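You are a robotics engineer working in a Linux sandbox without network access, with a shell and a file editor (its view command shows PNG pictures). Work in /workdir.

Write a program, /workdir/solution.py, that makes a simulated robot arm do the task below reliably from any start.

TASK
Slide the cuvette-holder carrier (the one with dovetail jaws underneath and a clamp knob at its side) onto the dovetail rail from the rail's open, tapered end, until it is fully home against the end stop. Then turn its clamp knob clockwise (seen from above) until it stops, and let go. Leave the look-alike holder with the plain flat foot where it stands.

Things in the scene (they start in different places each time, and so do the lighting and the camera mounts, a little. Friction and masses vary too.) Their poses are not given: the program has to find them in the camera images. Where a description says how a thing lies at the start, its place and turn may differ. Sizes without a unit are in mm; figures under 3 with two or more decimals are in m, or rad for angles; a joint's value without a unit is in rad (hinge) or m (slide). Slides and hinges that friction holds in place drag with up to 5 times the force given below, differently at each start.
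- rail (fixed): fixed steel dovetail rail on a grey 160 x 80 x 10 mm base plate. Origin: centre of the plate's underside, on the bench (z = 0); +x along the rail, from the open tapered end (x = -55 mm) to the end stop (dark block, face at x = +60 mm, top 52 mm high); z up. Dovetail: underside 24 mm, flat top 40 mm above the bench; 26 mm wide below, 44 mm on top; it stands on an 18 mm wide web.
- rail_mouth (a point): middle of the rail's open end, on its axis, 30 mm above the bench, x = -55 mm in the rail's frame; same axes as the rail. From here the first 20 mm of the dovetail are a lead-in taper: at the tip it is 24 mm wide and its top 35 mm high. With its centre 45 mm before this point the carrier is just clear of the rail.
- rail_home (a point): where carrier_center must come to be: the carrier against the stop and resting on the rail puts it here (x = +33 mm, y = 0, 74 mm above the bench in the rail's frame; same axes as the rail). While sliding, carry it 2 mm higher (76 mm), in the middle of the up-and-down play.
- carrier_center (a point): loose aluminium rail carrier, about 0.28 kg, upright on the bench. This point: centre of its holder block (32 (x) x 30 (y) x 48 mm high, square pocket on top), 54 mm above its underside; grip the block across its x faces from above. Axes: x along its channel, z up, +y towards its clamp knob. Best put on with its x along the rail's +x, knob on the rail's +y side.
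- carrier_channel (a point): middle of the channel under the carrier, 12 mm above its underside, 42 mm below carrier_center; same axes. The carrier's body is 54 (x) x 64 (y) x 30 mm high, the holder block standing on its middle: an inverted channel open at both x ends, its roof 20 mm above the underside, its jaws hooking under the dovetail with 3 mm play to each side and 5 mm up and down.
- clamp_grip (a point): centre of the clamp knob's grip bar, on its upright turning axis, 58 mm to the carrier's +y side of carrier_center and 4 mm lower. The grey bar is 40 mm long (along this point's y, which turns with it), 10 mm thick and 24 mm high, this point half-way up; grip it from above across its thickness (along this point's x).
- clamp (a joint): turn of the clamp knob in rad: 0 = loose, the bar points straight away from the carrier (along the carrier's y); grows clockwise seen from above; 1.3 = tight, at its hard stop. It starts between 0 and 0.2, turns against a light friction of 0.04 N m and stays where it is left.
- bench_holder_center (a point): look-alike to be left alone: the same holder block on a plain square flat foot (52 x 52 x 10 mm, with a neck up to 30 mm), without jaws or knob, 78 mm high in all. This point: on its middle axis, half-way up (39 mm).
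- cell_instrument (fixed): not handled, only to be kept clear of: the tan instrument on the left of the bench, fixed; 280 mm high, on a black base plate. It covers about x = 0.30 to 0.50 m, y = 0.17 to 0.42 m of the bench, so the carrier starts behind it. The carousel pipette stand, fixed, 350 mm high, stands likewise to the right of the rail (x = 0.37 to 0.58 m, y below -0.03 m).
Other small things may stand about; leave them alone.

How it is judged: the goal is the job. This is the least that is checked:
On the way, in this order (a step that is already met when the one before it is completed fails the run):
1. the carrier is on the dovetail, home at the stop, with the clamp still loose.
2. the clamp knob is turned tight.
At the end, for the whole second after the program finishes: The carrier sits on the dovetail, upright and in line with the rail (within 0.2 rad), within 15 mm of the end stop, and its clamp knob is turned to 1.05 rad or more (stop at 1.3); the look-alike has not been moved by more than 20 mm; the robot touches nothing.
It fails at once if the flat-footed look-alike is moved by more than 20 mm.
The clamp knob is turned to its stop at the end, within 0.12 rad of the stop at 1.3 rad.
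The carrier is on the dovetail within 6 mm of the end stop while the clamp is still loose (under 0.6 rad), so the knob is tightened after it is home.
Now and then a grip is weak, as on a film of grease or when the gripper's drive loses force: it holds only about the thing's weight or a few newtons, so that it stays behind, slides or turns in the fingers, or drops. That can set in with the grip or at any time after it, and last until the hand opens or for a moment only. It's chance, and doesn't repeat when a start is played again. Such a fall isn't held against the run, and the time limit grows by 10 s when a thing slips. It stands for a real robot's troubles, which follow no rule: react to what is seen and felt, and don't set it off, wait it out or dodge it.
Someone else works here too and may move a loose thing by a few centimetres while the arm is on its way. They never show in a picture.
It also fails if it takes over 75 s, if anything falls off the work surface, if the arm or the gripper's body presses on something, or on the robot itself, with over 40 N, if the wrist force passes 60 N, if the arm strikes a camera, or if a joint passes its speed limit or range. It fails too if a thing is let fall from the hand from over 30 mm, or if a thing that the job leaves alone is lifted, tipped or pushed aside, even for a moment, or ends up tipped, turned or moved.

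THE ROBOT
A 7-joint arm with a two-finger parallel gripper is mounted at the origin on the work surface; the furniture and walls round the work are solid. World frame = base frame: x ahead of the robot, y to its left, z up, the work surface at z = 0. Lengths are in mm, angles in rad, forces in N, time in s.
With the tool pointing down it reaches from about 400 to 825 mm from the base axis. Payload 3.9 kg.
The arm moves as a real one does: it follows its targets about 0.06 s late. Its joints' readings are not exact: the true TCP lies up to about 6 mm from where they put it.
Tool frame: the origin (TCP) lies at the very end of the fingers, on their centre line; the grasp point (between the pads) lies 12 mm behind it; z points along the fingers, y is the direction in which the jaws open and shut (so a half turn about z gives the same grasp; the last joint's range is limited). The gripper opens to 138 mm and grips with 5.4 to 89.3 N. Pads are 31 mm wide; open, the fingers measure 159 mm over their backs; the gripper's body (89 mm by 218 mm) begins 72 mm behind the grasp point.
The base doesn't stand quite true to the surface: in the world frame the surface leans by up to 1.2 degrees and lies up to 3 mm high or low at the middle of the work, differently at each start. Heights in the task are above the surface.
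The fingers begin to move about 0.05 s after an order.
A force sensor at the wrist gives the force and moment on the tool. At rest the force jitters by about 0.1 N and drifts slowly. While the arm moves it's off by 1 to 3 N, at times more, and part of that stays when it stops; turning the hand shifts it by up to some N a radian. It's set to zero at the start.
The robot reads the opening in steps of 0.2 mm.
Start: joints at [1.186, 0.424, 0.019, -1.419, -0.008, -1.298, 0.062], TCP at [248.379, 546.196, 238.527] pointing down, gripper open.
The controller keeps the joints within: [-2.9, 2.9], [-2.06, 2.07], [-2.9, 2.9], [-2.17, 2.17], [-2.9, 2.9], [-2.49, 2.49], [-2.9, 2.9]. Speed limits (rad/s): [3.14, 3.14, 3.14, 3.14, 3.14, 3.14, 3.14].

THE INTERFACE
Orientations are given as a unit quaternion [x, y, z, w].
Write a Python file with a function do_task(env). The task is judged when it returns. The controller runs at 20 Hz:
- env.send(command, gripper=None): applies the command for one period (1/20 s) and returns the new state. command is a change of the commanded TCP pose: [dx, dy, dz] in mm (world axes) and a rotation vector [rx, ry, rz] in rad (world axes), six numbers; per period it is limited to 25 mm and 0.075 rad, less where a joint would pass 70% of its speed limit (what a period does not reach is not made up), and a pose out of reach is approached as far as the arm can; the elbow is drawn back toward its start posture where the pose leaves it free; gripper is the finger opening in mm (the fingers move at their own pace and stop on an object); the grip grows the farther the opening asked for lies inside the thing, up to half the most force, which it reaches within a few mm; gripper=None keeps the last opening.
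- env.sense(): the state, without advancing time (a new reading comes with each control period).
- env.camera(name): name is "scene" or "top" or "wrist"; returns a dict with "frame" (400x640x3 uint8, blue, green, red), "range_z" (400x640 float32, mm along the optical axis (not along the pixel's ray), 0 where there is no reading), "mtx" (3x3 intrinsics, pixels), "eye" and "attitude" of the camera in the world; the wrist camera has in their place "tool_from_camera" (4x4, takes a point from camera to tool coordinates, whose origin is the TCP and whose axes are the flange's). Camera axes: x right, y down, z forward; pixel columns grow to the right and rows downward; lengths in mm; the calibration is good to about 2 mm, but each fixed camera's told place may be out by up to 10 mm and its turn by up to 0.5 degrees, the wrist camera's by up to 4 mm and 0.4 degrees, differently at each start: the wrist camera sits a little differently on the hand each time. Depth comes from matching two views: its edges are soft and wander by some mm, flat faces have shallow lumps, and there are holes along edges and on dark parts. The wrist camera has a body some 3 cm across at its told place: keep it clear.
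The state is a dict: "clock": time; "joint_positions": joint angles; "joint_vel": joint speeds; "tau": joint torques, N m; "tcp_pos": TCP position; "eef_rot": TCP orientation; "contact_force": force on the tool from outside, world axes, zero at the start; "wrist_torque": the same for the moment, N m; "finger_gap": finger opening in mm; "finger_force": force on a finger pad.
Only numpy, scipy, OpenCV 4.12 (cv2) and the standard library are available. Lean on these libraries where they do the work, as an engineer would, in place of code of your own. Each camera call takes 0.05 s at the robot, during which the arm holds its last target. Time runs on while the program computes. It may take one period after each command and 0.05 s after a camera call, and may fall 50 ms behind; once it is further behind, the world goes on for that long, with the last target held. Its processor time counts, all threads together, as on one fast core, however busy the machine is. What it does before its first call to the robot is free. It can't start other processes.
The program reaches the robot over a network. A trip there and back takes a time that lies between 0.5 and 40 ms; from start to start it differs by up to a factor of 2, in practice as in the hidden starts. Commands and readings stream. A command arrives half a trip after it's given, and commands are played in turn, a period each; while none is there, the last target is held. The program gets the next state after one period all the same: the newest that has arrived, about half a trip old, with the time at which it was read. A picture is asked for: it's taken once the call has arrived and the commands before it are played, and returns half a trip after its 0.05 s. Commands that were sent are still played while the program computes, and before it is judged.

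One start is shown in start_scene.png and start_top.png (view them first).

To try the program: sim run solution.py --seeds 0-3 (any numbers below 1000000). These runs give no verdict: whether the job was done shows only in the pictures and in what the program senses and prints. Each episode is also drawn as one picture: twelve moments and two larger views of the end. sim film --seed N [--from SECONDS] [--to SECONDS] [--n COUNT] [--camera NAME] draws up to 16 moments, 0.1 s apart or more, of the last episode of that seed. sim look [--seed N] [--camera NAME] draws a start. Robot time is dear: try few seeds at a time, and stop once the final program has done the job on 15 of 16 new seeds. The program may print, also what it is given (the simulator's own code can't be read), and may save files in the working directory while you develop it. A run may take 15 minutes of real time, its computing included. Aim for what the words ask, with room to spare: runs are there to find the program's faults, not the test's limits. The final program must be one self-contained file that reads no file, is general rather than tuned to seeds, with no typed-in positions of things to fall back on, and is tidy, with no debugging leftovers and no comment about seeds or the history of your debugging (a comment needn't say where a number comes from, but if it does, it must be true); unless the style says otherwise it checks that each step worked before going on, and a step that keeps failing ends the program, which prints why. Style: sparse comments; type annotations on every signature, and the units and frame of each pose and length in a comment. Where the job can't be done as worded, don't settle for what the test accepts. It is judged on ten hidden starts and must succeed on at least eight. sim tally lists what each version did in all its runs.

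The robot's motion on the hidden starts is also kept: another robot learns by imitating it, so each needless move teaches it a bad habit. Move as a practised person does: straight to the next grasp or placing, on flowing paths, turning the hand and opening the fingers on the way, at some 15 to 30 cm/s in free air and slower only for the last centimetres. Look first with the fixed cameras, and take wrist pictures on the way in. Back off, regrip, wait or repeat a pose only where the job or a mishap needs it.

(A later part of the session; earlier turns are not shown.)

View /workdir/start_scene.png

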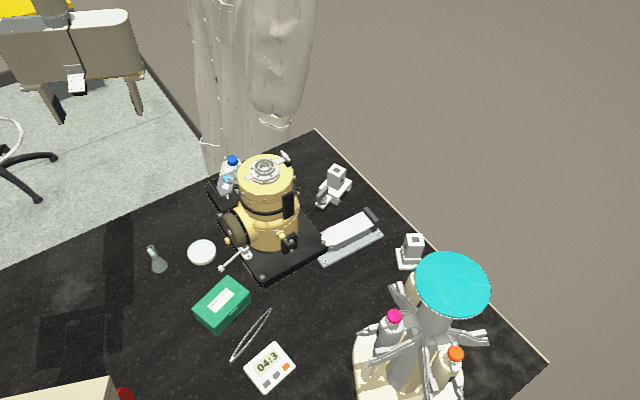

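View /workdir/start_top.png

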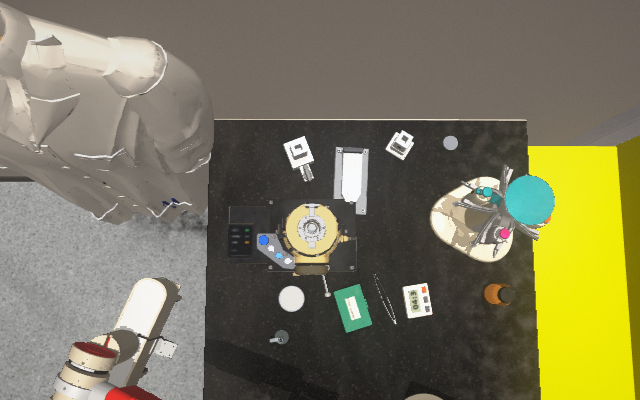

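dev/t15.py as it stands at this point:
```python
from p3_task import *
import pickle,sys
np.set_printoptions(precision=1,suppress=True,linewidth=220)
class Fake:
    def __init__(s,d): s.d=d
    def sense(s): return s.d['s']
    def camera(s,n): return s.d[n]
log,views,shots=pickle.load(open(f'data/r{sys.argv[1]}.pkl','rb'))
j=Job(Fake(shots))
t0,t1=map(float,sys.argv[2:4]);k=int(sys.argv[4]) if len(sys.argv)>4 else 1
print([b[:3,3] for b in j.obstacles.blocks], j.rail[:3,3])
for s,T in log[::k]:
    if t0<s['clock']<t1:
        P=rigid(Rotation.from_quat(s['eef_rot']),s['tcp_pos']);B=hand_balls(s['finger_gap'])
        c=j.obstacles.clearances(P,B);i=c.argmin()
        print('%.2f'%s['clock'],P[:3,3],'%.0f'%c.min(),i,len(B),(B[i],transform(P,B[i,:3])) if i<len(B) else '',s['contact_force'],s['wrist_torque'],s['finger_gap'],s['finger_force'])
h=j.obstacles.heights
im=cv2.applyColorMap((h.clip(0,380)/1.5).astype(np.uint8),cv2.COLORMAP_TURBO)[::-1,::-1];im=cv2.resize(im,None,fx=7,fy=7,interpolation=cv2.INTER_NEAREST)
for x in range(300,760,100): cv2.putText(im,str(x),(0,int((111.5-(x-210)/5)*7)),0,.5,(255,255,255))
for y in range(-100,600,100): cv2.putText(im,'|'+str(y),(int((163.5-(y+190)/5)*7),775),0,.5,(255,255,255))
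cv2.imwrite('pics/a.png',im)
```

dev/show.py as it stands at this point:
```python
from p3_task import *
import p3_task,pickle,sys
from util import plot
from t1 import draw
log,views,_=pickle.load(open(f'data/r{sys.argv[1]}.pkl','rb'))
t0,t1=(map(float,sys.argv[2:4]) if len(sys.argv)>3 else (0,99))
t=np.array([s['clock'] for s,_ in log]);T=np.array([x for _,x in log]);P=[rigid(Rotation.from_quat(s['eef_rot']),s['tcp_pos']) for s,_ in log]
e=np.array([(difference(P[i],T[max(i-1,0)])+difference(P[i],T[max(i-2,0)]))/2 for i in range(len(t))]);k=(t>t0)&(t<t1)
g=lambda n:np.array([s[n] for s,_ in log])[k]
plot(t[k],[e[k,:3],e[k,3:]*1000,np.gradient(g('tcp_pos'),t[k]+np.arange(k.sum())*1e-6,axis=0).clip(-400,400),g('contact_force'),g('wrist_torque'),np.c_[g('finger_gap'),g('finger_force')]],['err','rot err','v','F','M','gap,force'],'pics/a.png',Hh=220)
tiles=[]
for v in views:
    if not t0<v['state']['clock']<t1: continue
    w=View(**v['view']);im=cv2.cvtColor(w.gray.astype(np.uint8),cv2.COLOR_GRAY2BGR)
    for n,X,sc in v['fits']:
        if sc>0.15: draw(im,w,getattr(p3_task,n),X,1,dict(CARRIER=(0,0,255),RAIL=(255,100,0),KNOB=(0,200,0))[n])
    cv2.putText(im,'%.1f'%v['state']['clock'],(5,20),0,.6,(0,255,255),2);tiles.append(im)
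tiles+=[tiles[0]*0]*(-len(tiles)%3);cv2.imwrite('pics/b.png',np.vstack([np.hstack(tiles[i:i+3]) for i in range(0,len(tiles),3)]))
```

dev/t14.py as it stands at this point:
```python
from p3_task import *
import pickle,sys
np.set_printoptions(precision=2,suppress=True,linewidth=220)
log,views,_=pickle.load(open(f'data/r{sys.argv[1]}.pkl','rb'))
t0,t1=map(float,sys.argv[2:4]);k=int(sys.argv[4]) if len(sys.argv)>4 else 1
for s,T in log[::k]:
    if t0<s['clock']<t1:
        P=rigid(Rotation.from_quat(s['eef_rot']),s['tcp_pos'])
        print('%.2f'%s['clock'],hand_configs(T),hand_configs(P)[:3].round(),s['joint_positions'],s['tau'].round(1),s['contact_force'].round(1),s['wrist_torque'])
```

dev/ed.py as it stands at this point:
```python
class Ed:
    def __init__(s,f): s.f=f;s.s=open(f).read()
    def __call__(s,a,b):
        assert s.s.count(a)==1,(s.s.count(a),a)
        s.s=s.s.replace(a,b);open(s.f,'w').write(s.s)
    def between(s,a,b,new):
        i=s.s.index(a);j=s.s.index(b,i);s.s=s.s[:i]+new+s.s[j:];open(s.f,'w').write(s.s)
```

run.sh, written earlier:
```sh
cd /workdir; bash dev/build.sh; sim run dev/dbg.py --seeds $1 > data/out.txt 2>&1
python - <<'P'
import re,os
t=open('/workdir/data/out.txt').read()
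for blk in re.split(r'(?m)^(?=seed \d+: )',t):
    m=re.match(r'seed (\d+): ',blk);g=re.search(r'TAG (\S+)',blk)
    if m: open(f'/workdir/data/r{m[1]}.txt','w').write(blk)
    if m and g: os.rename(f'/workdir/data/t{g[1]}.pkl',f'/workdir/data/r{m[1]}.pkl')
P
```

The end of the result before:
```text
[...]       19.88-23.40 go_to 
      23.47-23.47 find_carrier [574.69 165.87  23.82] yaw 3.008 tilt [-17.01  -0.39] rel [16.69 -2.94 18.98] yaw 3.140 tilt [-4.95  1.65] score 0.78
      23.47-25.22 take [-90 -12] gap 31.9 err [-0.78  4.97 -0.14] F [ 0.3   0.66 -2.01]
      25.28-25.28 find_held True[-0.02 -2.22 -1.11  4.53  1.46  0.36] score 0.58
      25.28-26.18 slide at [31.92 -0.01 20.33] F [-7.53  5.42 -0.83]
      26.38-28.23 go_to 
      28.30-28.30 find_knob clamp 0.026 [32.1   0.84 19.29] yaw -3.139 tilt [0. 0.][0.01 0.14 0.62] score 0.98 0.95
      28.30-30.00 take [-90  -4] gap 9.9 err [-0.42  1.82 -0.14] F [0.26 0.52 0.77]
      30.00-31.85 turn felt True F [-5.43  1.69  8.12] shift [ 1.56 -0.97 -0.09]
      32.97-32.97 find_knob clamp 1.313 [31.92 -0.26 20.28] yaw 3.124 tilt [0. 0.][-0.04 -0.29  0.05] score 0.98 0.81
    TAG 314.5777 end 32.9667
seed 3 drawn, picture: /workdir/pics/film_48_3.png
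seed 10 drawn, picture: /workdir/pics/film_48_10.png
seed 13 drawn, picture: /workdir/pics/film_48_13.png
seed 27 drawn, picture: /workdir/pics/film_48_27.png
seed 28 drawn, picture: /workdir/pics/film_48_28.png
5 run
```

```bash
cd /workdir; export OMP_NUM_THREADS=1; python dev/t15.py 10 18.3 19.4; python dev/show.py 10 17 25; cp pics/b.png pics/c.png; python dev/show.py 13 14 25;  python dev/show.py 13 18 25
```

View /workdir/pics/c.png

View /workdir/pics/b.png

```text
[array([630.8, 220.2,  -0.7])] [606.6 124.3  -1.8]
18.33 [631.   72.5 122.3] 48 54 75 (array([ 18.,  96., -99.,  13.]), array([663.6, -20.9, 220.1])) [ 0.2  0.2 -0.7] [-0.2  0.3  0. ] 48.984 0.0
18.38 [631.2  69.5 122. ] 49 54 75 (array([ 18.,  96., -99.,  13.]), array([663.3, -23.9, 219.9])) [-0.1  0.3 -0. ] [-0.2  0.3  0. ] 48.984 0.0
18.43 [631.3  66.9 121.6] 49 54 75 (array([ 18.,  96., -99.,  13.]), array([662.6, -26.7, 219.6])) [-0.4  0.7  0.2] [-0.2  0.3  0. ] 48.984 0.0
18.48 [631.8  64.6 121.2] 50 54 75 (array([ 18.,  96., -99.,  13.]), array([661.8, -29.4, 219.2])) [-0.6 -0.4 -0.7] [-0.2  0.3  0. ] 48.984 0.0
18.53 [632.   62.5 120.5] 50 70 75 (array([  81.,  -10., -184.,   22.]), array([657.6,  78.4, 319.5])) [ 0.1 -0.5 -0.5] [-0.2  0.3  0. ] 48.984 0.0
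18.58 [632.   60.8 119.2] 50 70 75 (array([  81.,  -10., -184.,   22.]), array([658. ,  76.2, 318.2])) [-0.2 -0.2 -0.9] [-0.2  0.3  0. ] 48.984 0.0
18.63 [631.9  60.6 117.5] 50 70 75 (array([  81.,  -10., -184.,   22.]), array([658.3,  75.5, 316.5])) [-0.6 -0.4 -1.3] [-0.2  0.3 -0. ] 48.984 0.0
18.68 [632.1  61.9 115.3] 49 70 75 (array([  81.,  -10., -184.,   22.]), array([658.8,  76.3, 314.3])) [ 0.3  0.6 -1.3] [-0.1  0.3  0. ] 48.984 0.0
18.73 [632.2  63.6 112.6] 49 70 75 (array([  81.,  -10., -184.,   22.]), array([659.1,  77.8, 311.6])) [-0.4  0.4 -1.3] [-0.2  0.3 -0. ] 48.984 0.0
18.78 [632.6  65.9 109.5] 49 70 75 (array([  81.,  -10., -184.,   22.]), array([659.3,  80.2, 308.5])) [-0.5 -0.1 -0.5] [-0.2  0.3 -0. ] 48.984 0.0
18.83 [632.5  68.9 105.4] 49 70 75 (array([  81.,  -10., -184.,   22.]), array([659.1,  83.4, 304.4])) [ 0.3 -0.1 -1.6] [-0.2  0.3 -0. ] 48.984 0.0
18.88 [632.2  70.8 100.7] 49 70 75 (array([  81.,  -10., -184.,   22.]), array([658.9,  85.2, 299.6])) [ 0.1  3.1 -0.8] [-0.   0.3  0. ] 48.984 0.0
18.93 [632.6  69.4  96.3] 49 70 75 (array([  81.,  -10., -184.,   22.]), array([659.4,  83.6, 295.3])) [-6.1  0.9 14.2] [1.3 0.6 0.4] 48.984 7.450296943178358
18.98 [633.5  68.9  95.5] 48 70 75 (array([  81.,  -10., -184.,   22.]), array([659.6,  83.6, 294.5])) [-11.6  -0.3  29.1] [1.5 1.  0.5] 48.984 13.025895517548634
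19.03 [633.4  69.2  95.6] 49 70 75 (array([  81.,  -10., -184.,   22.]), array([659.5,  84. , 294.6])) [-7.  -2.3 22.1] [0.5 0.7 0.3] 48.984 10.323158713144949
19.08 [633.1  69.2  95.8] 49 70 75 (array([  81.,  -10., -184.,   22.]), array([659.4,  83.9, 294.8])) [-5.1 -1.6 19.2] [0.6 0.4 0.2] 48.984 8.611270176817243
19.13 [632.9  69.1  95.9] 49 70 75 (array([  81.,  -10., -184.,   22.]), array([659.4,  83.5, 294.9])) [-3.3 -1.4 16.1] [0.5 0.1 0.1] 48.984 7.247211167597243
19.18 [632.4  69.1  96. ] 49 70 75 (array([  81.,  -10., -184.,   22.]), array([659.4,  82.7, 295. ])) [-0.7 -0.2 10.5] [ 0.5 -0.3  0. ] 48.984 4.812212059271133
19.23 [632.3  69.   96.3] 49 70 75 (array([  81.,  -10., -184.,   22.]), array([659.2,  82.6, 295.3])) [ 1.5 -0.3  5.8] [ 0.1 -0.2 -0.1] 48.984 2.685718510424522
19.28 [631.9  68.9  96.7] 49 70 75 (array([  81.,  -10., -184.,   22.]), array([658.8,  82.5, 295.7])) [2.2 0.3 2.1] [-0.1 -0.2 -0.1] 48.984 0.9208008675526003
19.33 [629.2  68.7  96.7] 51 70 75 (array([  81.,  -10., -184.,   22.]), array([657.4,  82.6, 295.5])) [ 2.9  0.1 -0.5] [-0.2 -0.1 -0. ] 48.984 0.3359114248598871
19.38 [626.1  68.7  96.5] 52 70 75 (array([  81.,  -10., -184.,   22.]), array([655.6,  82.7, 295.1])) [-1.3 -1.  -0.5] [-0.2  0.4  0. ] 48.984 0.16161016447334253
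```

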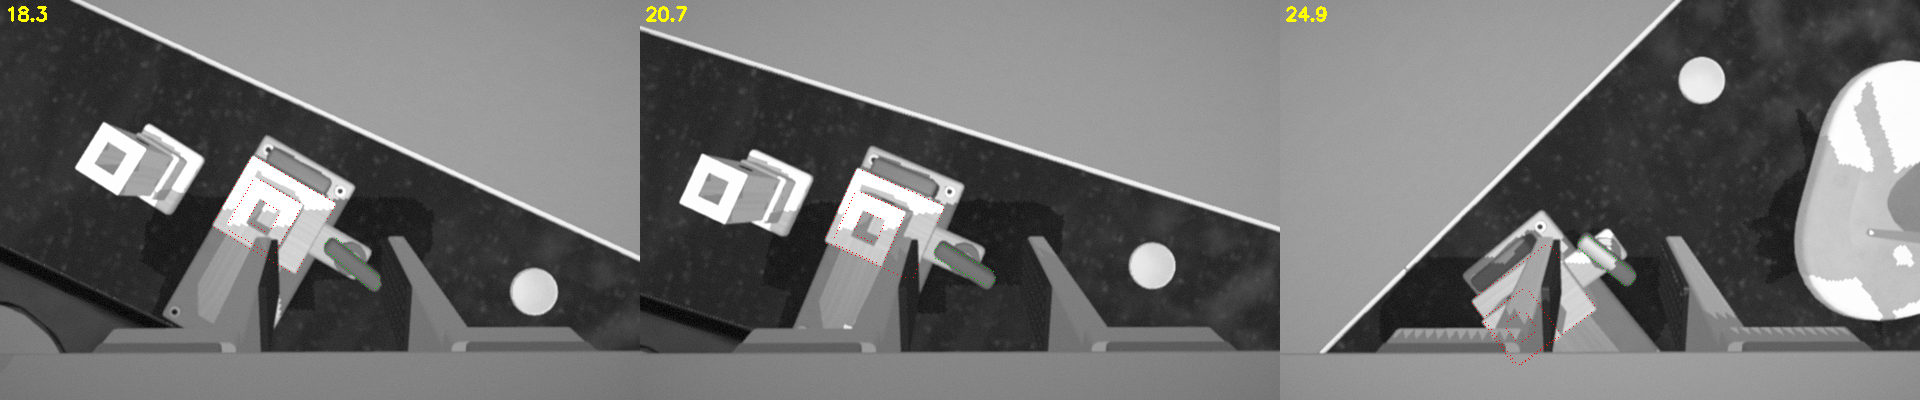

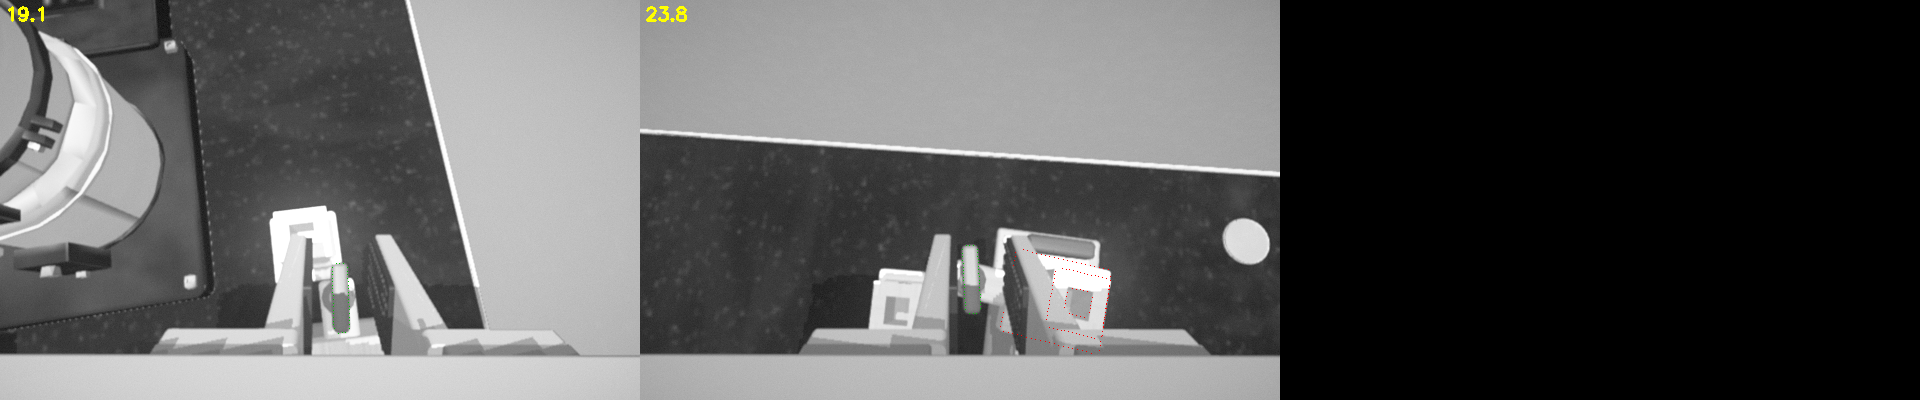

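```bash
cd /workdir; export OMP_NUM_THREADS=1; python dev/show.py 10 11.5 22.5; cp pics/a.png pics/c.png; python dev/show.py 28 20 31; python dev/t14.py 10 17.6 19
```

View /workdir/pics/c.png

View /workdir/pics/a.png

```text
17.62 [635.14  65.19 131.86   0.39  -0.27   0.02] [637.  65. 133.] [ 0.03  0.43  0.1  -1.72  0.05 -0.74 -0.27] [ -1.8 -40.6   2.7   5.7   0.3   1.7  -0.1] [-0.4  0.1 -1.2] [-0.14  0.3   0.02]
17.67 [635.05  64.13 130.63   0.4   -0.27   0.02] [637.  62. 132.] [ 0.02  0.43  0.11 -1.72  0.06 -0.74 -0.3 ] [ -1.8 -40.5   2.7   5.6   0.3   1.7  -0.1] [-0.8 -0.1 -0.8] [-0.16  0.3   0.02]
17.72 [634.99  63.44 129.17   0.41  -0.27   0.02] [637.  59. 132.] [ 0.01  0.43  0.11 -1.72  0.06 -0.74 -0.32] [ -0.8 -38.7   3.    5.6   0.3   1.7  -0.2] [-0.7  0.2 -0.9] [-0.14  0.29  0.02]
17.77 [634.95  63.04 127.65   0.41  -0.27   0.02] [636.  56. 131.] [ 0.01  0.43  0.11 -1.73  0.07 -0.74 -0.33] [ -1.  -34.2   3.3   5.5   0.4   1.6  -0.1] [ 0.2 -0.3 -0.8] [-0.21  0.26  0.  ]
17.82 [634.94  62.85 126.42   0.41  -0.27   0.02] [636.  54. 130.] [ 0.01  0.43  0.11 -1.73  0.07 -0.73 -0.34] [ -1.4 -29.5   3.3   5.5   0.4   1.7  -0.1] [ 0.5 -0.5  0.1] [-0.23  0.29  0.01]
17.87 [634.93  62.8  125.67   0.41  -0.27   0.02] [635.  54. 129.] [ 0.01  0.43  0.11 -1.73  0.07 -0.73 -0.35] [  2.8 -24.6   3.3   6.    0.5   1.7  -0.1] [-0.2 -0.4 -1.2] [-0.24  0.31 -0.  ]
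17.92 [634.93  62.79 125.31   0.41  -0.27   0.02] [634.  56. 128.] [ 0.01  0.43  0.11 -1.73  0.08 -0.73 -0.35] [  2.5 -18.9   3.    5.8   0.4   1.8  -0.1] [ 0.4 -1.1 -1.2] [-0.2   0.32  0.02]
17.97 [634.93  62.79 125.31   0.41  -0.27   0.02] [634.  58. 127.] [ 0.01  0.43  0.11 -1.73  0.08 -0.73 -0.35] [  2.2 -17.1   2.9   5.6   0.4   1.7  -0.1] [ 0.3 -0.6  0.4] [-0.2   0.3   0.01]
18.02 [634.93  62.79 125.31   0.41  -0.27   0.02] [633.  61. 127.] [ 0.01  0.43  0.11 -1.74  0.08 -0.72 -0.35] [  2.3 -17.8   1.6   5.6   0.4   1.7  -0.1] [ 0.3 -0.1 -0.3] [-0.2   0.29 -0.  ]
18.07 [634.93  62.79 125.31   0.41  -0.27   0.02] [633.  64. 126.] [ 0.01  0.43  0.11 -1.74  0.08 -0.72 -0.35] [  2.2 -17.8  -0.4   5.7   0.4   1.7  -0.1] [-0.3  0.3 -0.4] [-0.21  0.3   0.  ]
18.12 [634.93  62.79 125.31   0.41  -0.27   0.02] [633.  69. 125.] [ 0.02  0.43  0.12 -1.74  0.08 -0.72 -0.36] [  2.  -18.1  -3.4   5.4   0.1   1.7  -0.1] [-0.2  2.3 -0.8] [0.09 0.28 0.08]
18.17 [634.93  62.79 125.31   0.41  -0.27   0.02] [632.  72. 124.] [ 0.02  0.43  0.12 -1.74  0.08 -0.72 -0.35] [  1.9 -18.   -4.    5.4   0.4   1.6  -0.1] [-0.5 -0.2 -1. ] [-0.13  0.33  0.03]
18.22 [634.93  62.79 125.31   0.41  -0.27   0.02] [631.  76. 123.] [ 0.03  0.43  0.11 -1.74  0.08 -0.72 -0.36] [ -0.5 -17.9  -4.8   5.5   0.4   1.6  -0.1] [ 1.  -0.5 -1.2] [-0.22  0.26  0.01]
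18.33 [634.95  62.8  125.29   0.41  -0.27   0.02] [631.  73. 122.] [ 0.03  0.44  0.11 -1.74  0.09 -0.72 -0.36] [  0.6 -18.1  -3.5   5.2   0.2   1.6  -0.1] [ 0.2  0.2 -0.7] [-0.19  0.28  0.02]
18.38 [634.98  62.81 125.23   0.4   -0.27   0.02] [631.  69. 122.] [ 0.03  0.44  0.1  -1.74  0.09 -0.72 -0.36] [  2.3 -18.   -3.5   5.3   0.4   1.7   0.2] [-0.1  0.3 -0. ] [-0.2   0.29  0.02]
18.43 [635.03  62.82 125.02   0.39  -0.27   0.02] [631.  67. 122.] [ 0.03  0.44  0.1  -1.74  0.09 -0.72 -0.35] [  2.3 -17.9  -3.6   4.9   0.4   1.7   0.1] [-0.4  0.7  0.2] [-0.19  0.31  0.01]
18.48 [635.1   62.84 124.49   0.38  -0.27   0.02] [632.  65. 121.] [ 0.03  0.44  0.09 -1.74  0.09 -0.72 -0.34] [  2.3 -18.   -3.8   5.3   0.2   1.7   0.2] [-0.6 -0.4 -0.7] [-0.17  0.3   0.03]
18.53 [635.18  62.87 123.49   0.36  -0.27   0.02] [632.  62. 120.] [ 0.04  0.44  0.08 -1.74  0.09 -0.72 -0.33] [  2.3 -17.4  -3.7   5.2  -0.2   1.6   0.2] [ 0.1 -0.5 -0.5] [-0.15  0.26  0.01]
18.58 [635.27  62.9  121.79   0.34  -0.27   0.02] [632.  61. 119.] [ 0.04  0.44  0.08 -1.74  0.09 -0.71 -0.31] [  3.5 -17.9  -2.9   5.3  -0.9   1.7   0.1] [-0.2 -0.2 -0.9] [-0.23  0.27  0.  ]
18.63 [635.35  62.93 119.18   0.33  -0.27   0.02] [632.  61. 117.] [ 0.05  0.44  0.07 -1.74  0.09 -0.71 -0.29] [  2.6 -17.3  -3.2   5.3  -1.1   1.8   0.1] [-0.6 -0.4 -1.3] [-0.22  0.31 -0.02]
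18.68 [635.41  62.94 115.72   0.31  -0.27   0.02] [632.  62. 115.] [ 0.06  0.45  0.06 -1.74  0.09 -0.7  -0.27] [  1.9 -17.6  -4.1   5.3  -1.3   1.7   0.1] [ 0.3  0.6 -1.3] [-0.09  0.29  0.02]
18.73 [635.45  62.96 111.58   0.31  -0.27   0.02] [632.  64. 113.] [ 0.07  0.45  0.05 -1.75  0.08 -0.69 -0.26] [  1.8 -17.7  -3.9   5.3  -1.2   1.7   0.1] [-0.4  0.4 -1.3] [-0.17  0.3  -0.  ]
18.78 [635.47  62.96 106.92   0.3   -0.27   0.02] [633.  66. 110.] [ 0.08  0.45  0.05 -1.75  0.08 -0.68 -0.25] [  1.8 -17.2  -3.9   4.9  -1.2   1.6   0.1] [-0.5 -0.1 -0.5] [-0.17  0.27 -0.  ]
18.83 [635.48  62.97 101.97   0.3   -0.27   0.02] [632.  69. 105.] [ 0.09  0.46  0.04 -1.75  0.08 -0.67 -0.24] [  0.7 -17.9  -4.3   5.   -1.2   1.6   0.1] [ 0.3 -0.1 -1.6] [-0.19  0.27 -0.01]
18.88 [635.48  62.97  96.97   0.3   -0.27   0.02] [632.  71. 101.] [ 0.09  0.47  0.04 -1.76  0.08 -0.66 -0.24] [ -1.2 -18.1  -7.    5.2  -1.    1.7   0.1] [ 0.1  3.1 -0.8] [-0.01  0.31  0.05]
18.93 [635.48  62.97  91.97   0.3   -0.27   0.02] [633.  69.  96.] [ 0.09  0.47  0.04 -1.76  0.08 -0.65 -0.24] [  1.  -17.1  -5.2   3.7  -0.6   2.2   0. ] [-6.1  0.9 14.2] [1.28 0.58 0.38]
18.98 [632.59  69.4   96.31   0.3   -0.27   0.02] [633.  69.  95.] [ 0.09  0.47  0.04 -1.76  0.08 -0.65 -0.24] [ 1.4 -8.7 -4.2  0.8  0.   3.1  0.1] [-11.6  -0.3  29.1] [1.48 1.02 0.53]
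```

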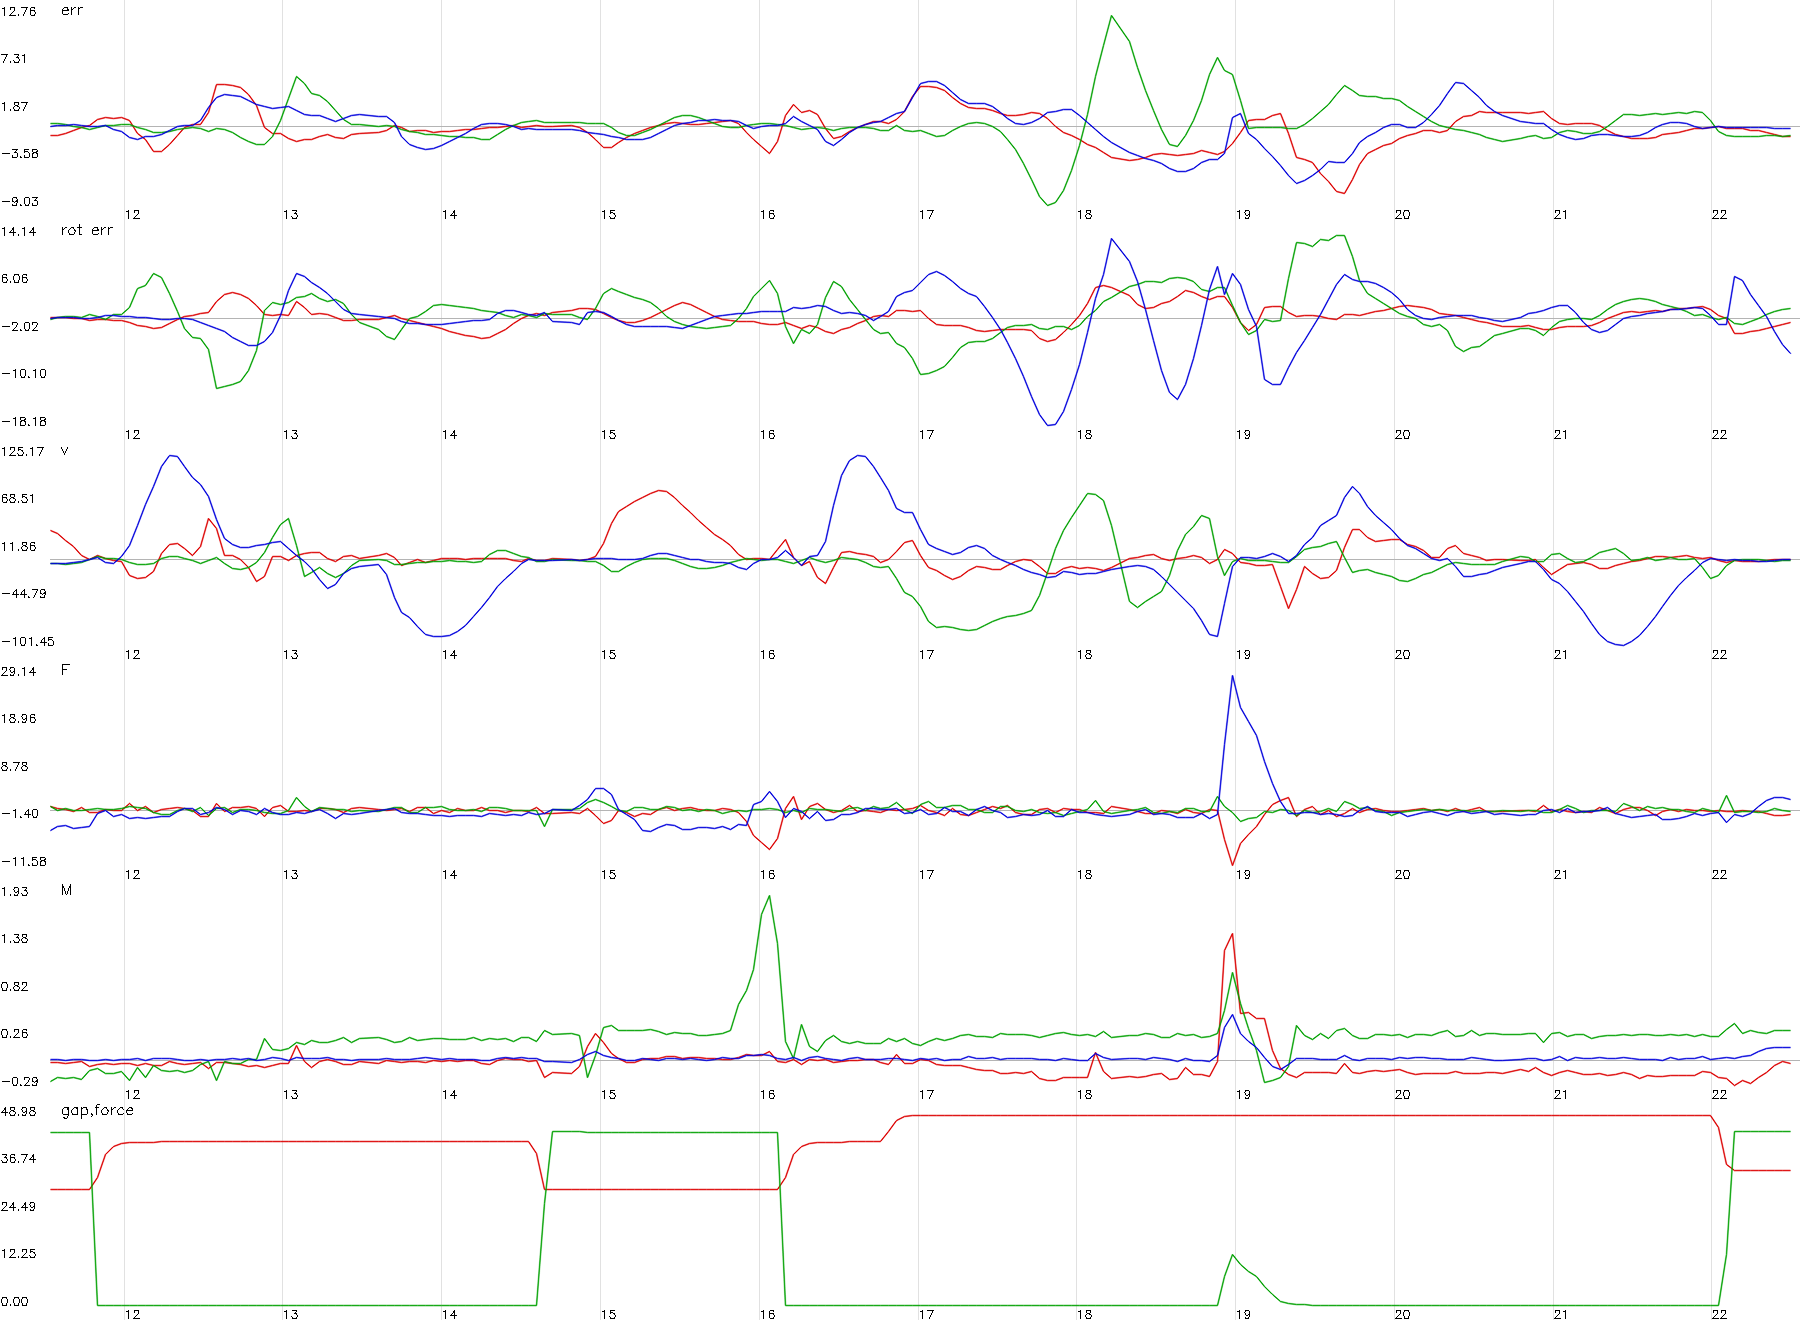

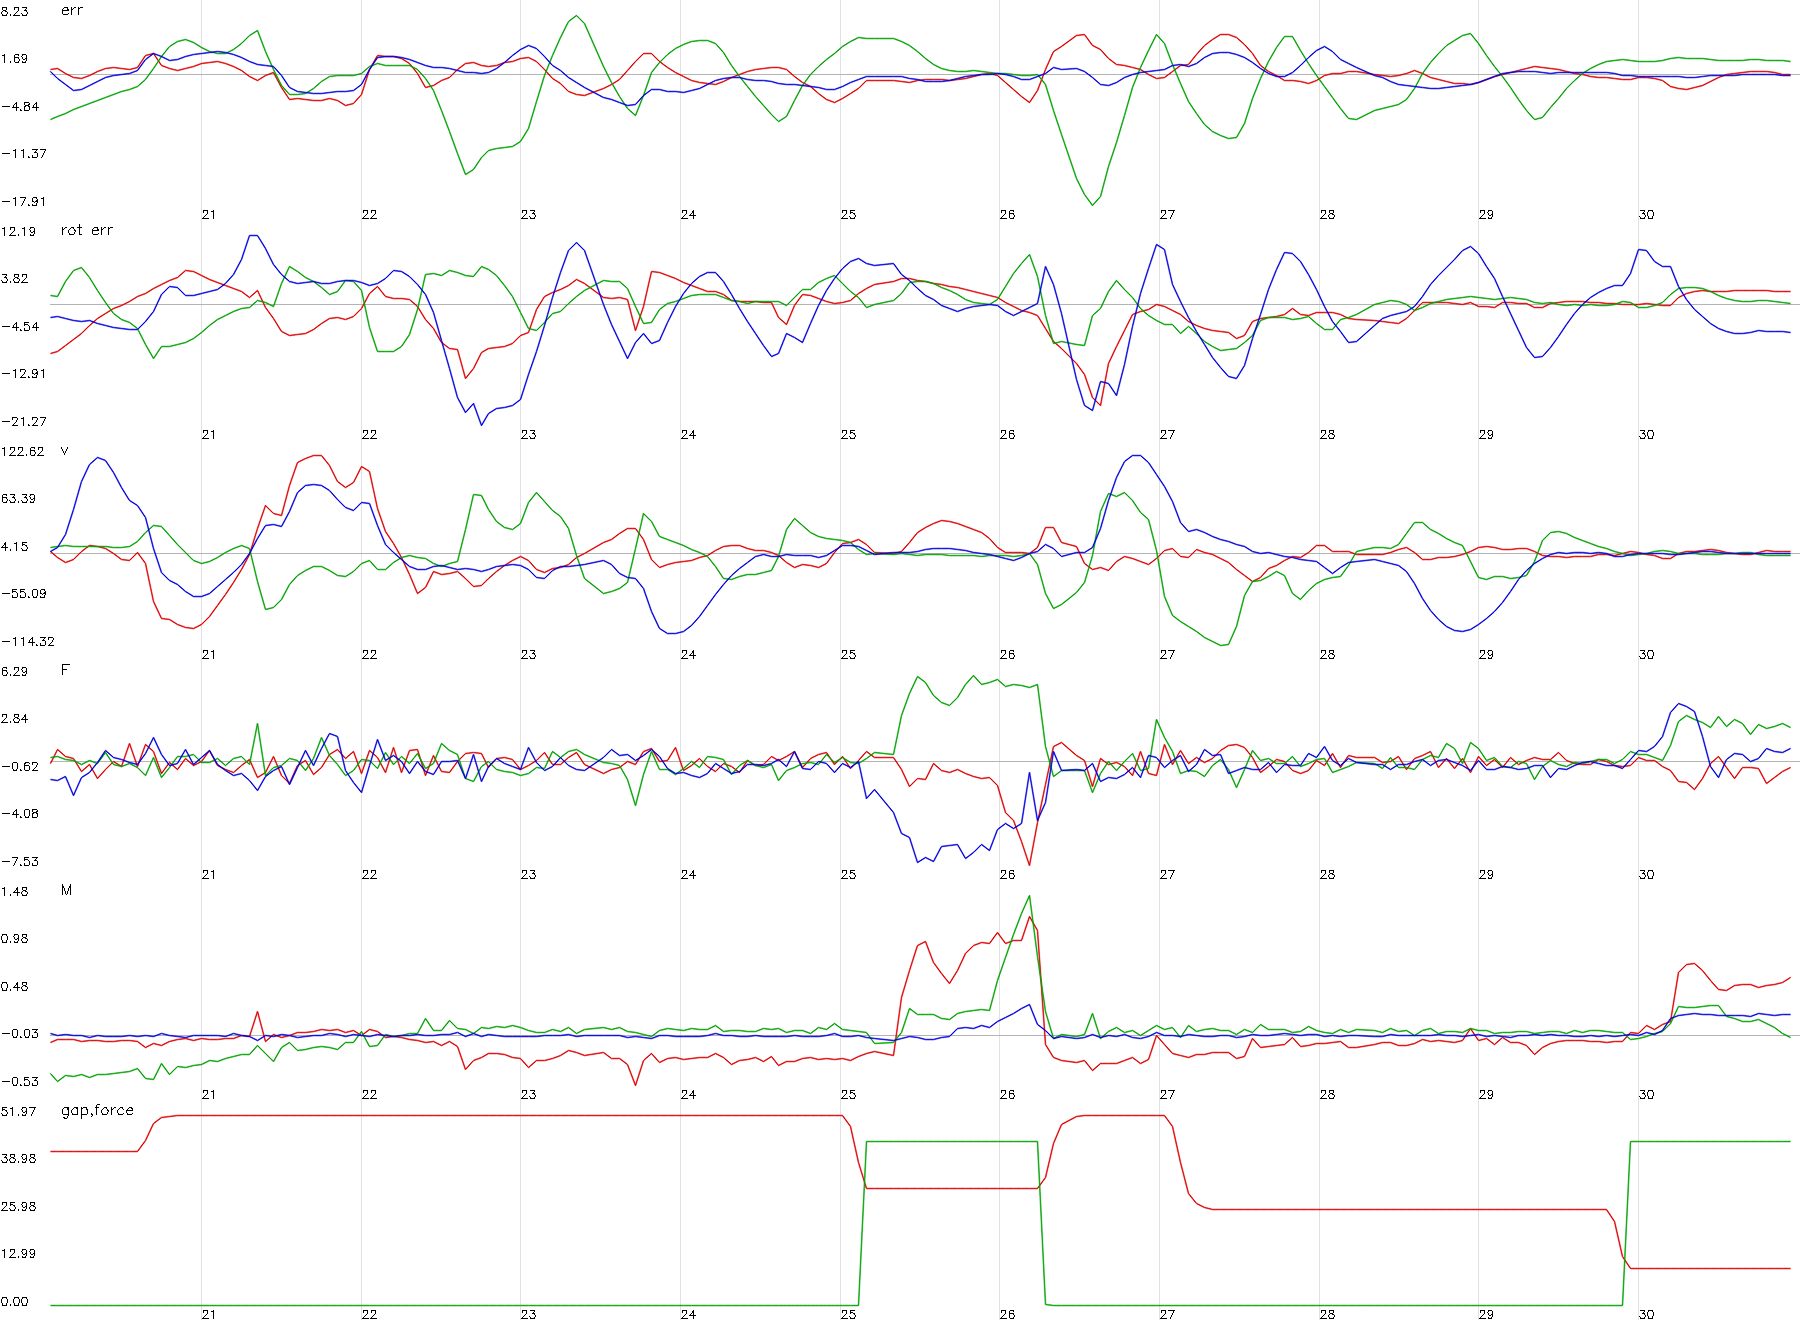

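```bash
cd /workdir/dev; python - <<'E'
from ed import Ed
r=Ed('p3_task.py')
r('''error.clip(-7 / METRIC, 7 / METRIC)''','''error.clip(-4 / METRIC, 4 / METRIC)''')
r('''            self.spot_rail(view)
        return True''','''        return True''')
r=Ed('p2_plan.py')
r('BLIND_COST = 200.0','BLIND_COST = 2000.0')
r=Ed('wrap.py')
r("def send(s, *a): return s.env.send(*a)","""def send(s, *a):
        r = s.env.send(*a); s.shots.setdefault('io', []).append((np.array(a[0]), r)); return r""")
E
cd ..; bash dev/run.sh 1,16,19,21,24; cat data/out.txt | cut -c1-200
```

```text
seed 1: ran (32.72 s, 1.38 s of it while the program computed)
  peaks (forces smoothed over 0.04 s; joint_speed as a share of its limit): {'wrist_N': 8.2, 'joint_speed': 0.4}
  printed:
       0.00- 0.00 choose_leg [90  8] end 33 facing 0.0 rest [459.62  48.02] | carrier [545.14 249.21   1.35] yaw -1.663 tilt [17.76 -4.24]
       0.00- 3.92 go_to 
       3.99- 3.99 find_carrier [545.48 250.37   3.33] yaw -1.648 tilt [10.88 -1.53] rel [-22.19 116.49   1.9 ] yaw -1.767 tilt [-4.88  5.44] score 0.84
       3.99- 5.19 take [90  8] gap 31.9 err [-0.36 -0.17 -1.42] F [-1.46  0.47  3.52]
       5.89- 5.89 find_held True[-0.07 -0.47 -1.28 -4.95 -0.86 -6.2 ] score 0.59
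       5.19- 9.69 carry 
       9.69-10.29 set_down 
      10.29-10.29 choose_leg [-90   0] end -14 facing 0.0 rest None | carrier [459.62  48.02   1.71] yaw -0.092 tilt [17.21 -5.6 ]
      10.29-14.17 go_to 
      14.22-14.22 find_carrier [459.2   48.09   5.  ] yaw -0.105 tilt [ 8.56 -0.28] rel [-131.82  -74.16    3.44] yaw -0.223 tilt [-7.04  6.96] score 0.84
      14.22-15.38 take [-90   0] gap 31.9 err [-0.15 -0.01 -1.5 ] F [-1.54  1.68  3.47]
      16.10-16.10 find_held True[ 0.05  0.67 -1.21  1.    0.94 -4.05] score 0.63
      15.38-18.05 carry 
      18.27-18.27 find_held True[ 0.11  0.66 -0.84  0.01 -2.78 -0.86] score 0.65
      18.27-18.27 spot_rail [582.17 138.2    3.35] yaw 0.119 tilt [15.59 -6.89] rel [-89.94  -2.73  19.17] yaw -0.005 tilt [ 4.81 -0.53] score 0.65 0.75
      18.27-19.67 slide at [-14.18  -0.07  20.58] F [-1.62  1.41 -3.42]
      19.87-19.87 choose_leg [ 0 -4] end 33 facing 0.0 rest None | carrier [568.4  136.37  23.56] yaw 0.119 tilt [15.59 -6.89]
      19.87-22.52 go_to 
      22.58-22.58 find_carrier [567.72 135.55  22.52] yaw 0.132 tilt [13.21  4.18] rel [-14.94  -0.74  18.96] yaw 0.013 tilt [-1.04 11.27] score 0.88
      22.58-23.73 take [ 0 -4] gap 29.8 err [-1.2  -0.18 -0.29] F [-0.5   0.64  0.65]
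      23.79-23.79 find_held True[-1.72 -0.02 -0.92 -1.88 -1.13  5.76] score 0.59
      23.79-24.99 slide at [32.48 -1.55 19.93] F [-7.05 -0.61  3.48]
      25.14-26.94 go_to 
      27.00-27.00 find_knob clamp 0.161 [32.04 -0.64 18.89] yaw -0.009 tilt [0. 0.][ 0.46 -0.74  0.55] score 1.00 0.54
      27.00-28.30 take [20  0] gap 38.9 err [-0.19 -0.22  0.1 ] F [-0.55  0.03  0.35]
      28.30-30.25 turn felt True F [-3.82  2.23  2.7 ] shift [3.23 1.83 0.42]
      31.37-31.37 find_knob clamp 1.291 [29.74  0.58 19.13] yaw -0.113 tilt [0. 0.][0.1  0.12 0.57] score 1.00 0.89
    TAG 380.7299 end 31.3667
seed 16: ran (20.34 s, 0.86 s of it while the program computed)
  peaks (forces smoothed over 0.04 s; joint_speed as a share of its limit): {'wrist_N': 9.83, 'joint_speed': 0.51}; upsets: ['carrier was moved 20 mm at 2.5 s']
  printed:
       0.00- 0.00 choose_leg [180 -20] end 33 facing 3.1 rest None | carrier [544.16 229.39   9.37] yaw -0.547 tilt [ 2.94 15.13]
       0.00- 4.12 go_to 
       4.18- 4.18 find_carrier [560.19 223.15   7.49] yaw -0.558 tilt [-5.67  8.81] rel [-61.87 164.44  -1.83] yaw -0.519 tilt [-7.61 -7.58] score 0.58
       4.18- 4.18 choose_leg [180 -20] end 33 facing 3.1 rest None | carrier [560.19 223.15   7.49] yaw -0.558 tilt [-5.67  8.81]
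       4.18- 5.67 take [180 -20] gap 29.8 err [-0.28  1.8   0.59] F [0.04 0.87 0.09]
       6.31- 6.31 find_held True[-0.4   0.02  0.51  6.61  0.46  4.64] score 0.52
       5.67- 9.86 carry 
      10.53-10.53 find_held True[-0.68 -0.2   0.38 -3.31 12.76  1.35] score 0.55
      10.53-10.53 spot_rail [609.63  56.15  10.65] yaw -0.046 tilt [ 1.96 15.56] rel [-85.32  -1.01  21.2 ] yaw -3.133 tilt [15.92  7.33] score 0.55 0.80
      10.53-12.68 slide at [32.4  -0.21 19.69] F [-9.84  0.18  2.8 ]
      12.82-14.68 go_to 
      14.73-14.73 find_knob clamp 0.189 [33.85 -1.29 18.59] yaw -3.140 tilt [0. 0.][ 0.06 -0.15  0.21] score 1.00 0.76
      14.73-16.08 take [-145  -12] gap 36.6 err [-0.17  0.51  0.36] F [-1.29 -0.14 -0.85]
      16.08-17.88 turn felt True F [-6.44 -0.3   5.17] shift [ 2.59 -1.25  0.12]
      18.99-18.99 find_knob clamp 1.297 [32.54  1.35 19.21] yaw 3.128 tilt [0. 0.][-0.76 -0.04  0.26] score 1.00 0.24
    TAG 335.5220 end 18.9917
seed 19: ran (27.17 s, 1.2 s of it while the program computed)
  peaks (forces smoothed over 0.04 s; joint_speed as a share of its limit): {'wrist_N': 11.73, 'joint_speed': 0.43}
  printed:
       0.00- 0.00 choose_leg [-90   8] end 33 facing 3.1 rest [594.93 306.03] | carrier [578.75 264.49   0.76] yaw 2.725 tilt [-11.96 -13.11]
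       0.00- 3.38 go_to 
       3.45- 3.45 find_carrier [579.76 265.16   2.77] yaw 2.697 tilt [-21.35 -15.69] rel [ 26.52 130.68   1.99] yaw 2.808 tilt [-8.26 -3.8 ] score 0.85
       3.45- 4.65 take [-90   8] gap 31.9 err [ 0.61 -2.2  -0.11] F [ 0.13  0.61 -0.64]
       5.45- 5.45 find_held True[-0.1   1.24 -0.39  1.48  2.73  0.29] score 0.63
       4.65- 7.55 carry 
       7.55- 8.15 set_down 
       8.15- 8.15 choose_leg [-90 -20] end 33 facing 3.1 rest None | carrier [594.93 306.03   1.51] yaw 2.202 tilt [-12.57 -12.89]
       8.15-10.44 go_to 
      10.50-10.50 find_carrier [598.48 305.75   3.92] yaw 2.199 tilt [-20.65 -14.58] rel [ 40.65 173.1    2.39] yaw 2.310 tilt [-7.68 -2.62] score 0.76
      10.50-12.25 take [-90 -20] gap 31.9 err [-3.82  6.63 -0.99] F [-0.05  0.47  0.72]
      12.93-12.93 find_held True[-0.07 -1.37 -1.32  0.27  3.22 -0.56] score 0.67
      12.25-15.93 carry 
      17.14-17.14 find_held True[-0.1  -1.61 -1.36 -0.41  2.13 -5.41] score 0.59
      17.14-17.14 spot_rail [540.81 137.05   0.96] yaw -0.127 tilt [-13.08 -12.04] rel [-90.08  -0.76  22.26] yaw -3.119 tilt [ 0.55 -1.46] score 0.59 0.70
      17.14-19.44 slide at [31.33  1.54 20.51] F [-8.01  0.19  3.29]
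      19.64-21.59 go_to 
      21.65-21.65 find_knob clamp 0.086 [30.77  2.25 19.71] yaw -3.141 tilt [ 0. -0.][-0.47 -0.6   0.18] score 0.97 0.96
      21.65-22.95 take [-90  -8] gap 9.9 err [0.6  0.36 0.15] F [-0.06  0.32 -0.86]
      22.95-24.75 turn felt True F [-4.69 -0.68  5.58] shift [1.73 0.32 0.53]
      25.87-25.87 find_knob clamp 1.263 [31.68  2.   20.62] yaw 3.096 tilt [ 0. -0.][-0.4   0.05  0.14] score 1.00 0.80
    TAG 327.8877 end 25.8667
seed 21: ran (29.55 s, 1.28 s of it while the program computed)
  peaks (forces smoothed over 0.04 s; joint_speed as a share of its limit): {'wrist_N': 7.18, 'joint_speed': 0.45}
  printed:
       0.00- 0.00 choose_leg [90 20] end 33 facing 0.0 rest [397.99  43.4 ] | carrier [500.39 303.11   6.49] yaw -1.086 tilt [13.17  2.14]
       0.00- 3.54 go_to 
       3.61- 3.61 find_carrier [505.33 306.06   5.95] yaw -1.106 tilt [8.54 9.85] rel [-60.37 206.66  -0.46] yaw -0.997 tilt [-3.82  6.27] score 0.71
       3.61- 5.41 take [90 20] gap 31.9 err [-0.39 -0.53 -1.67] F [-1.18  0.9  -3.92]
       6.17- 6.17 find_held True[-0.43 -0.42  1.06 89.47  1.13 -4.25] score 0.61
       5.41- 9.57 carry 
       9.57-10.03 set_down 
      10.03-10.03 choose_leg [-90  -4] end 33 facing 0.0 rest None | carrier [397.99  43.4    8.61] yaw -0.563 tilt [12.29  3.21]
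      10.03-13.69 go_to 
      13.76-13.76 find_carrier [389.26  33.99  10.02] yaw -0.569 tilt [15.42  7.3 ] rel [-146.19  -76.44    1.39] yaw -0.460 tilt [3.3  4.48] score 0.83
      13.76-13.76 choose_leg [-90  -8] end 33 facing 0.0 rest None | carrier [389.26  33.99  10.02] yaw -0.569 tilt [15.42  7.3 ]
      13.76-15.17 take [-90  -8] gap 31.9 err [-0.38  0.42 -0.24] F [-1.16 -0.25 -1.53]
      15.76-15.76 find_held True[ 0.26 -0.54 -0.45 -5.58 -0.53 -0.31] score 0.63
      15.17-18.51 carry 
      18.67-18.67 find_held True[ 0.25 -0.48 -0.2   0.66  2.45  3.1 ] score 0.63
      18.67-18.67 spot_rail [547.48  96.36   6.83] yaw -0.112 tilt [11.88  2.88] rel [-91.56  -3.3   22.06] yaw -0.004 tilt [-3.48  0.95] score 0.63 0.79
      18.67-20.97 slide at [32.51 -3.08 20.73] F [-6.57 -1.    0.85]
      21.17-23.62 go_to 
      23.68-23.68 find_knob clamp 0.027 [33.   -3.3  19.54] yaw -0.002 tilt [0. 0.][ 0.61 -0.1   0.68] score 1.00 0.69
      23.68-24.98 take [0 0] gap 39.6 err [-0.72 -0.02 -0.2 ] F [-0.89  0.37  1.28]
      24.98-27.03 turn felt True F [-4.94 -1.08  3.27] shift [ 3.45  3.32 -0.14]
      28.25-28.25 find_knob clamp 1.293 [30.19 -0.21 20.32] yaw -0.102 tilt [0. 0.][-0.08  0.4   0.31] score 0.94 0.84
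    TAG 384.3116 end 28.25
seed 24: ran (28.55 s, 1.43 s of it while the program computed)
  peaks (forces smoothed over 0.04 s; joint_speed as a share of its limit): {'wrist_N': 14.16, 'joint_speed': 0.6}; upsets: ['carrier was moved 35 mm at 1.9 s']
  printed:
       0.00- 0.00 choose_leg [-180    4] end 33 facing 3.1 rest [393.89  90.  ] | carrier [540.45 309.43   2.39] yaw -2.378 tilt [ -7.88 -18.62]
       0.00- 3.23 go_to 
       3.30- 3.30 find_carrier [508.88 294.77   3.14] yaw -2.380 tilt [-18.71 -22.59] rel [-26.11 143.46   1.18] yaw -2.384 tilt [-11.03  -2.54] score 0.41
       3.30- 3.30 choose_leg [-180   24] end 33 facing 3.1 rest [398.11  62.68] | carrier [508.88 294.77   3.14] yaw -2.380 tilt [-18.71 -22.59]
       3.30- 5.72 take [-180   24] gap 29.8 err [-0.11 -0.2  -0.57] F [-0.6   0.38 -0.08]
       6.33- 6.33 find_held True[ -0.97  -0.04  -0.07   1.75 -17.67   0.22] score 0.64
       5.72- 9.48 carry 
       9.48-10.08 set_down 
      10.08-10.08 choose_leg [-90 -24] end 33 facing 3.1 rest None | carrier [398.11  62.68  -3.69] yaw -2.380 tilt [ -9.32 -19.09]
      10.08-13.13 go_to 
      13.20-13.20 find_carrier [395.36  64.17  -2.76] yaw -2.385 tilt [-15.53 -15.62] rel [-140.52  -86.77    0.77] yaw -2.389 tilt [-7.82  4.42] score 0.72
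      13.20-14.45 take [-90 -24] gap 31.9 err [-0.39  0.15  0.11] F [0.32 0.51 0.8 ]
      15.11-15.11 find_held True[-0.11 -0.27  0.18 -2.85  1.35 -3.14] score 0.67
      14.45-17.66 carry 
      18.27-18.27 find_held True[-0.16 -0.21  0.3   5.05  1.03 -2.25] score 0.61
      18.27-18.27 spot_rail [535.84 150.36   2.31] yaw -0.004 tilt [ -8.58 -20.13] rel [-90.01   0.89  17.71] yaw -3.132 tilt [ 4.95 -5.61] score 0.61 0.61
      18.27-20.57 slide at [31.52  1.17 20.16] F [-5.8   0.17 -3.77]
      20.77-22.72 go_to 
      22.78-22.78 find_knob clamp 0.020 [31.26  3.15 18.87] yaw 3.140 tilt [0. 0.][ 0.04  1.8  -0.05] score 0.98 0.91
      22.78-24.18 take [-90 -12] gap 9.7 err [0.11 0.47 0.39] F [-0.82  0.19 -0.02]
      24.18-26.13 turn felt True F [-4.89 -4.32  2.58] shift [2.39 2.8  1.55]
      27.25-27.25 find_knob clamp 1.318 [30.63 -0.81 19.95] yaw 3.081 tilt [0. 0.][-0.52  0.16  0.24] score 0.94 0.73
    TAG 339.7413 end 27.25
seed 1 drawn, picture: /workdir/pics/film_53_1.png
seed 16 drawn, picture: /workdir/pics/film_53_16.png
seed 19 drawn, picture: /workdir/pics/film_53_19.png
seed 21 drawn, picture: /workdir/pics/film_53_21.png
seed 24 drawn, picture: /workdir/pics/film_53_24.png
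5 run
```

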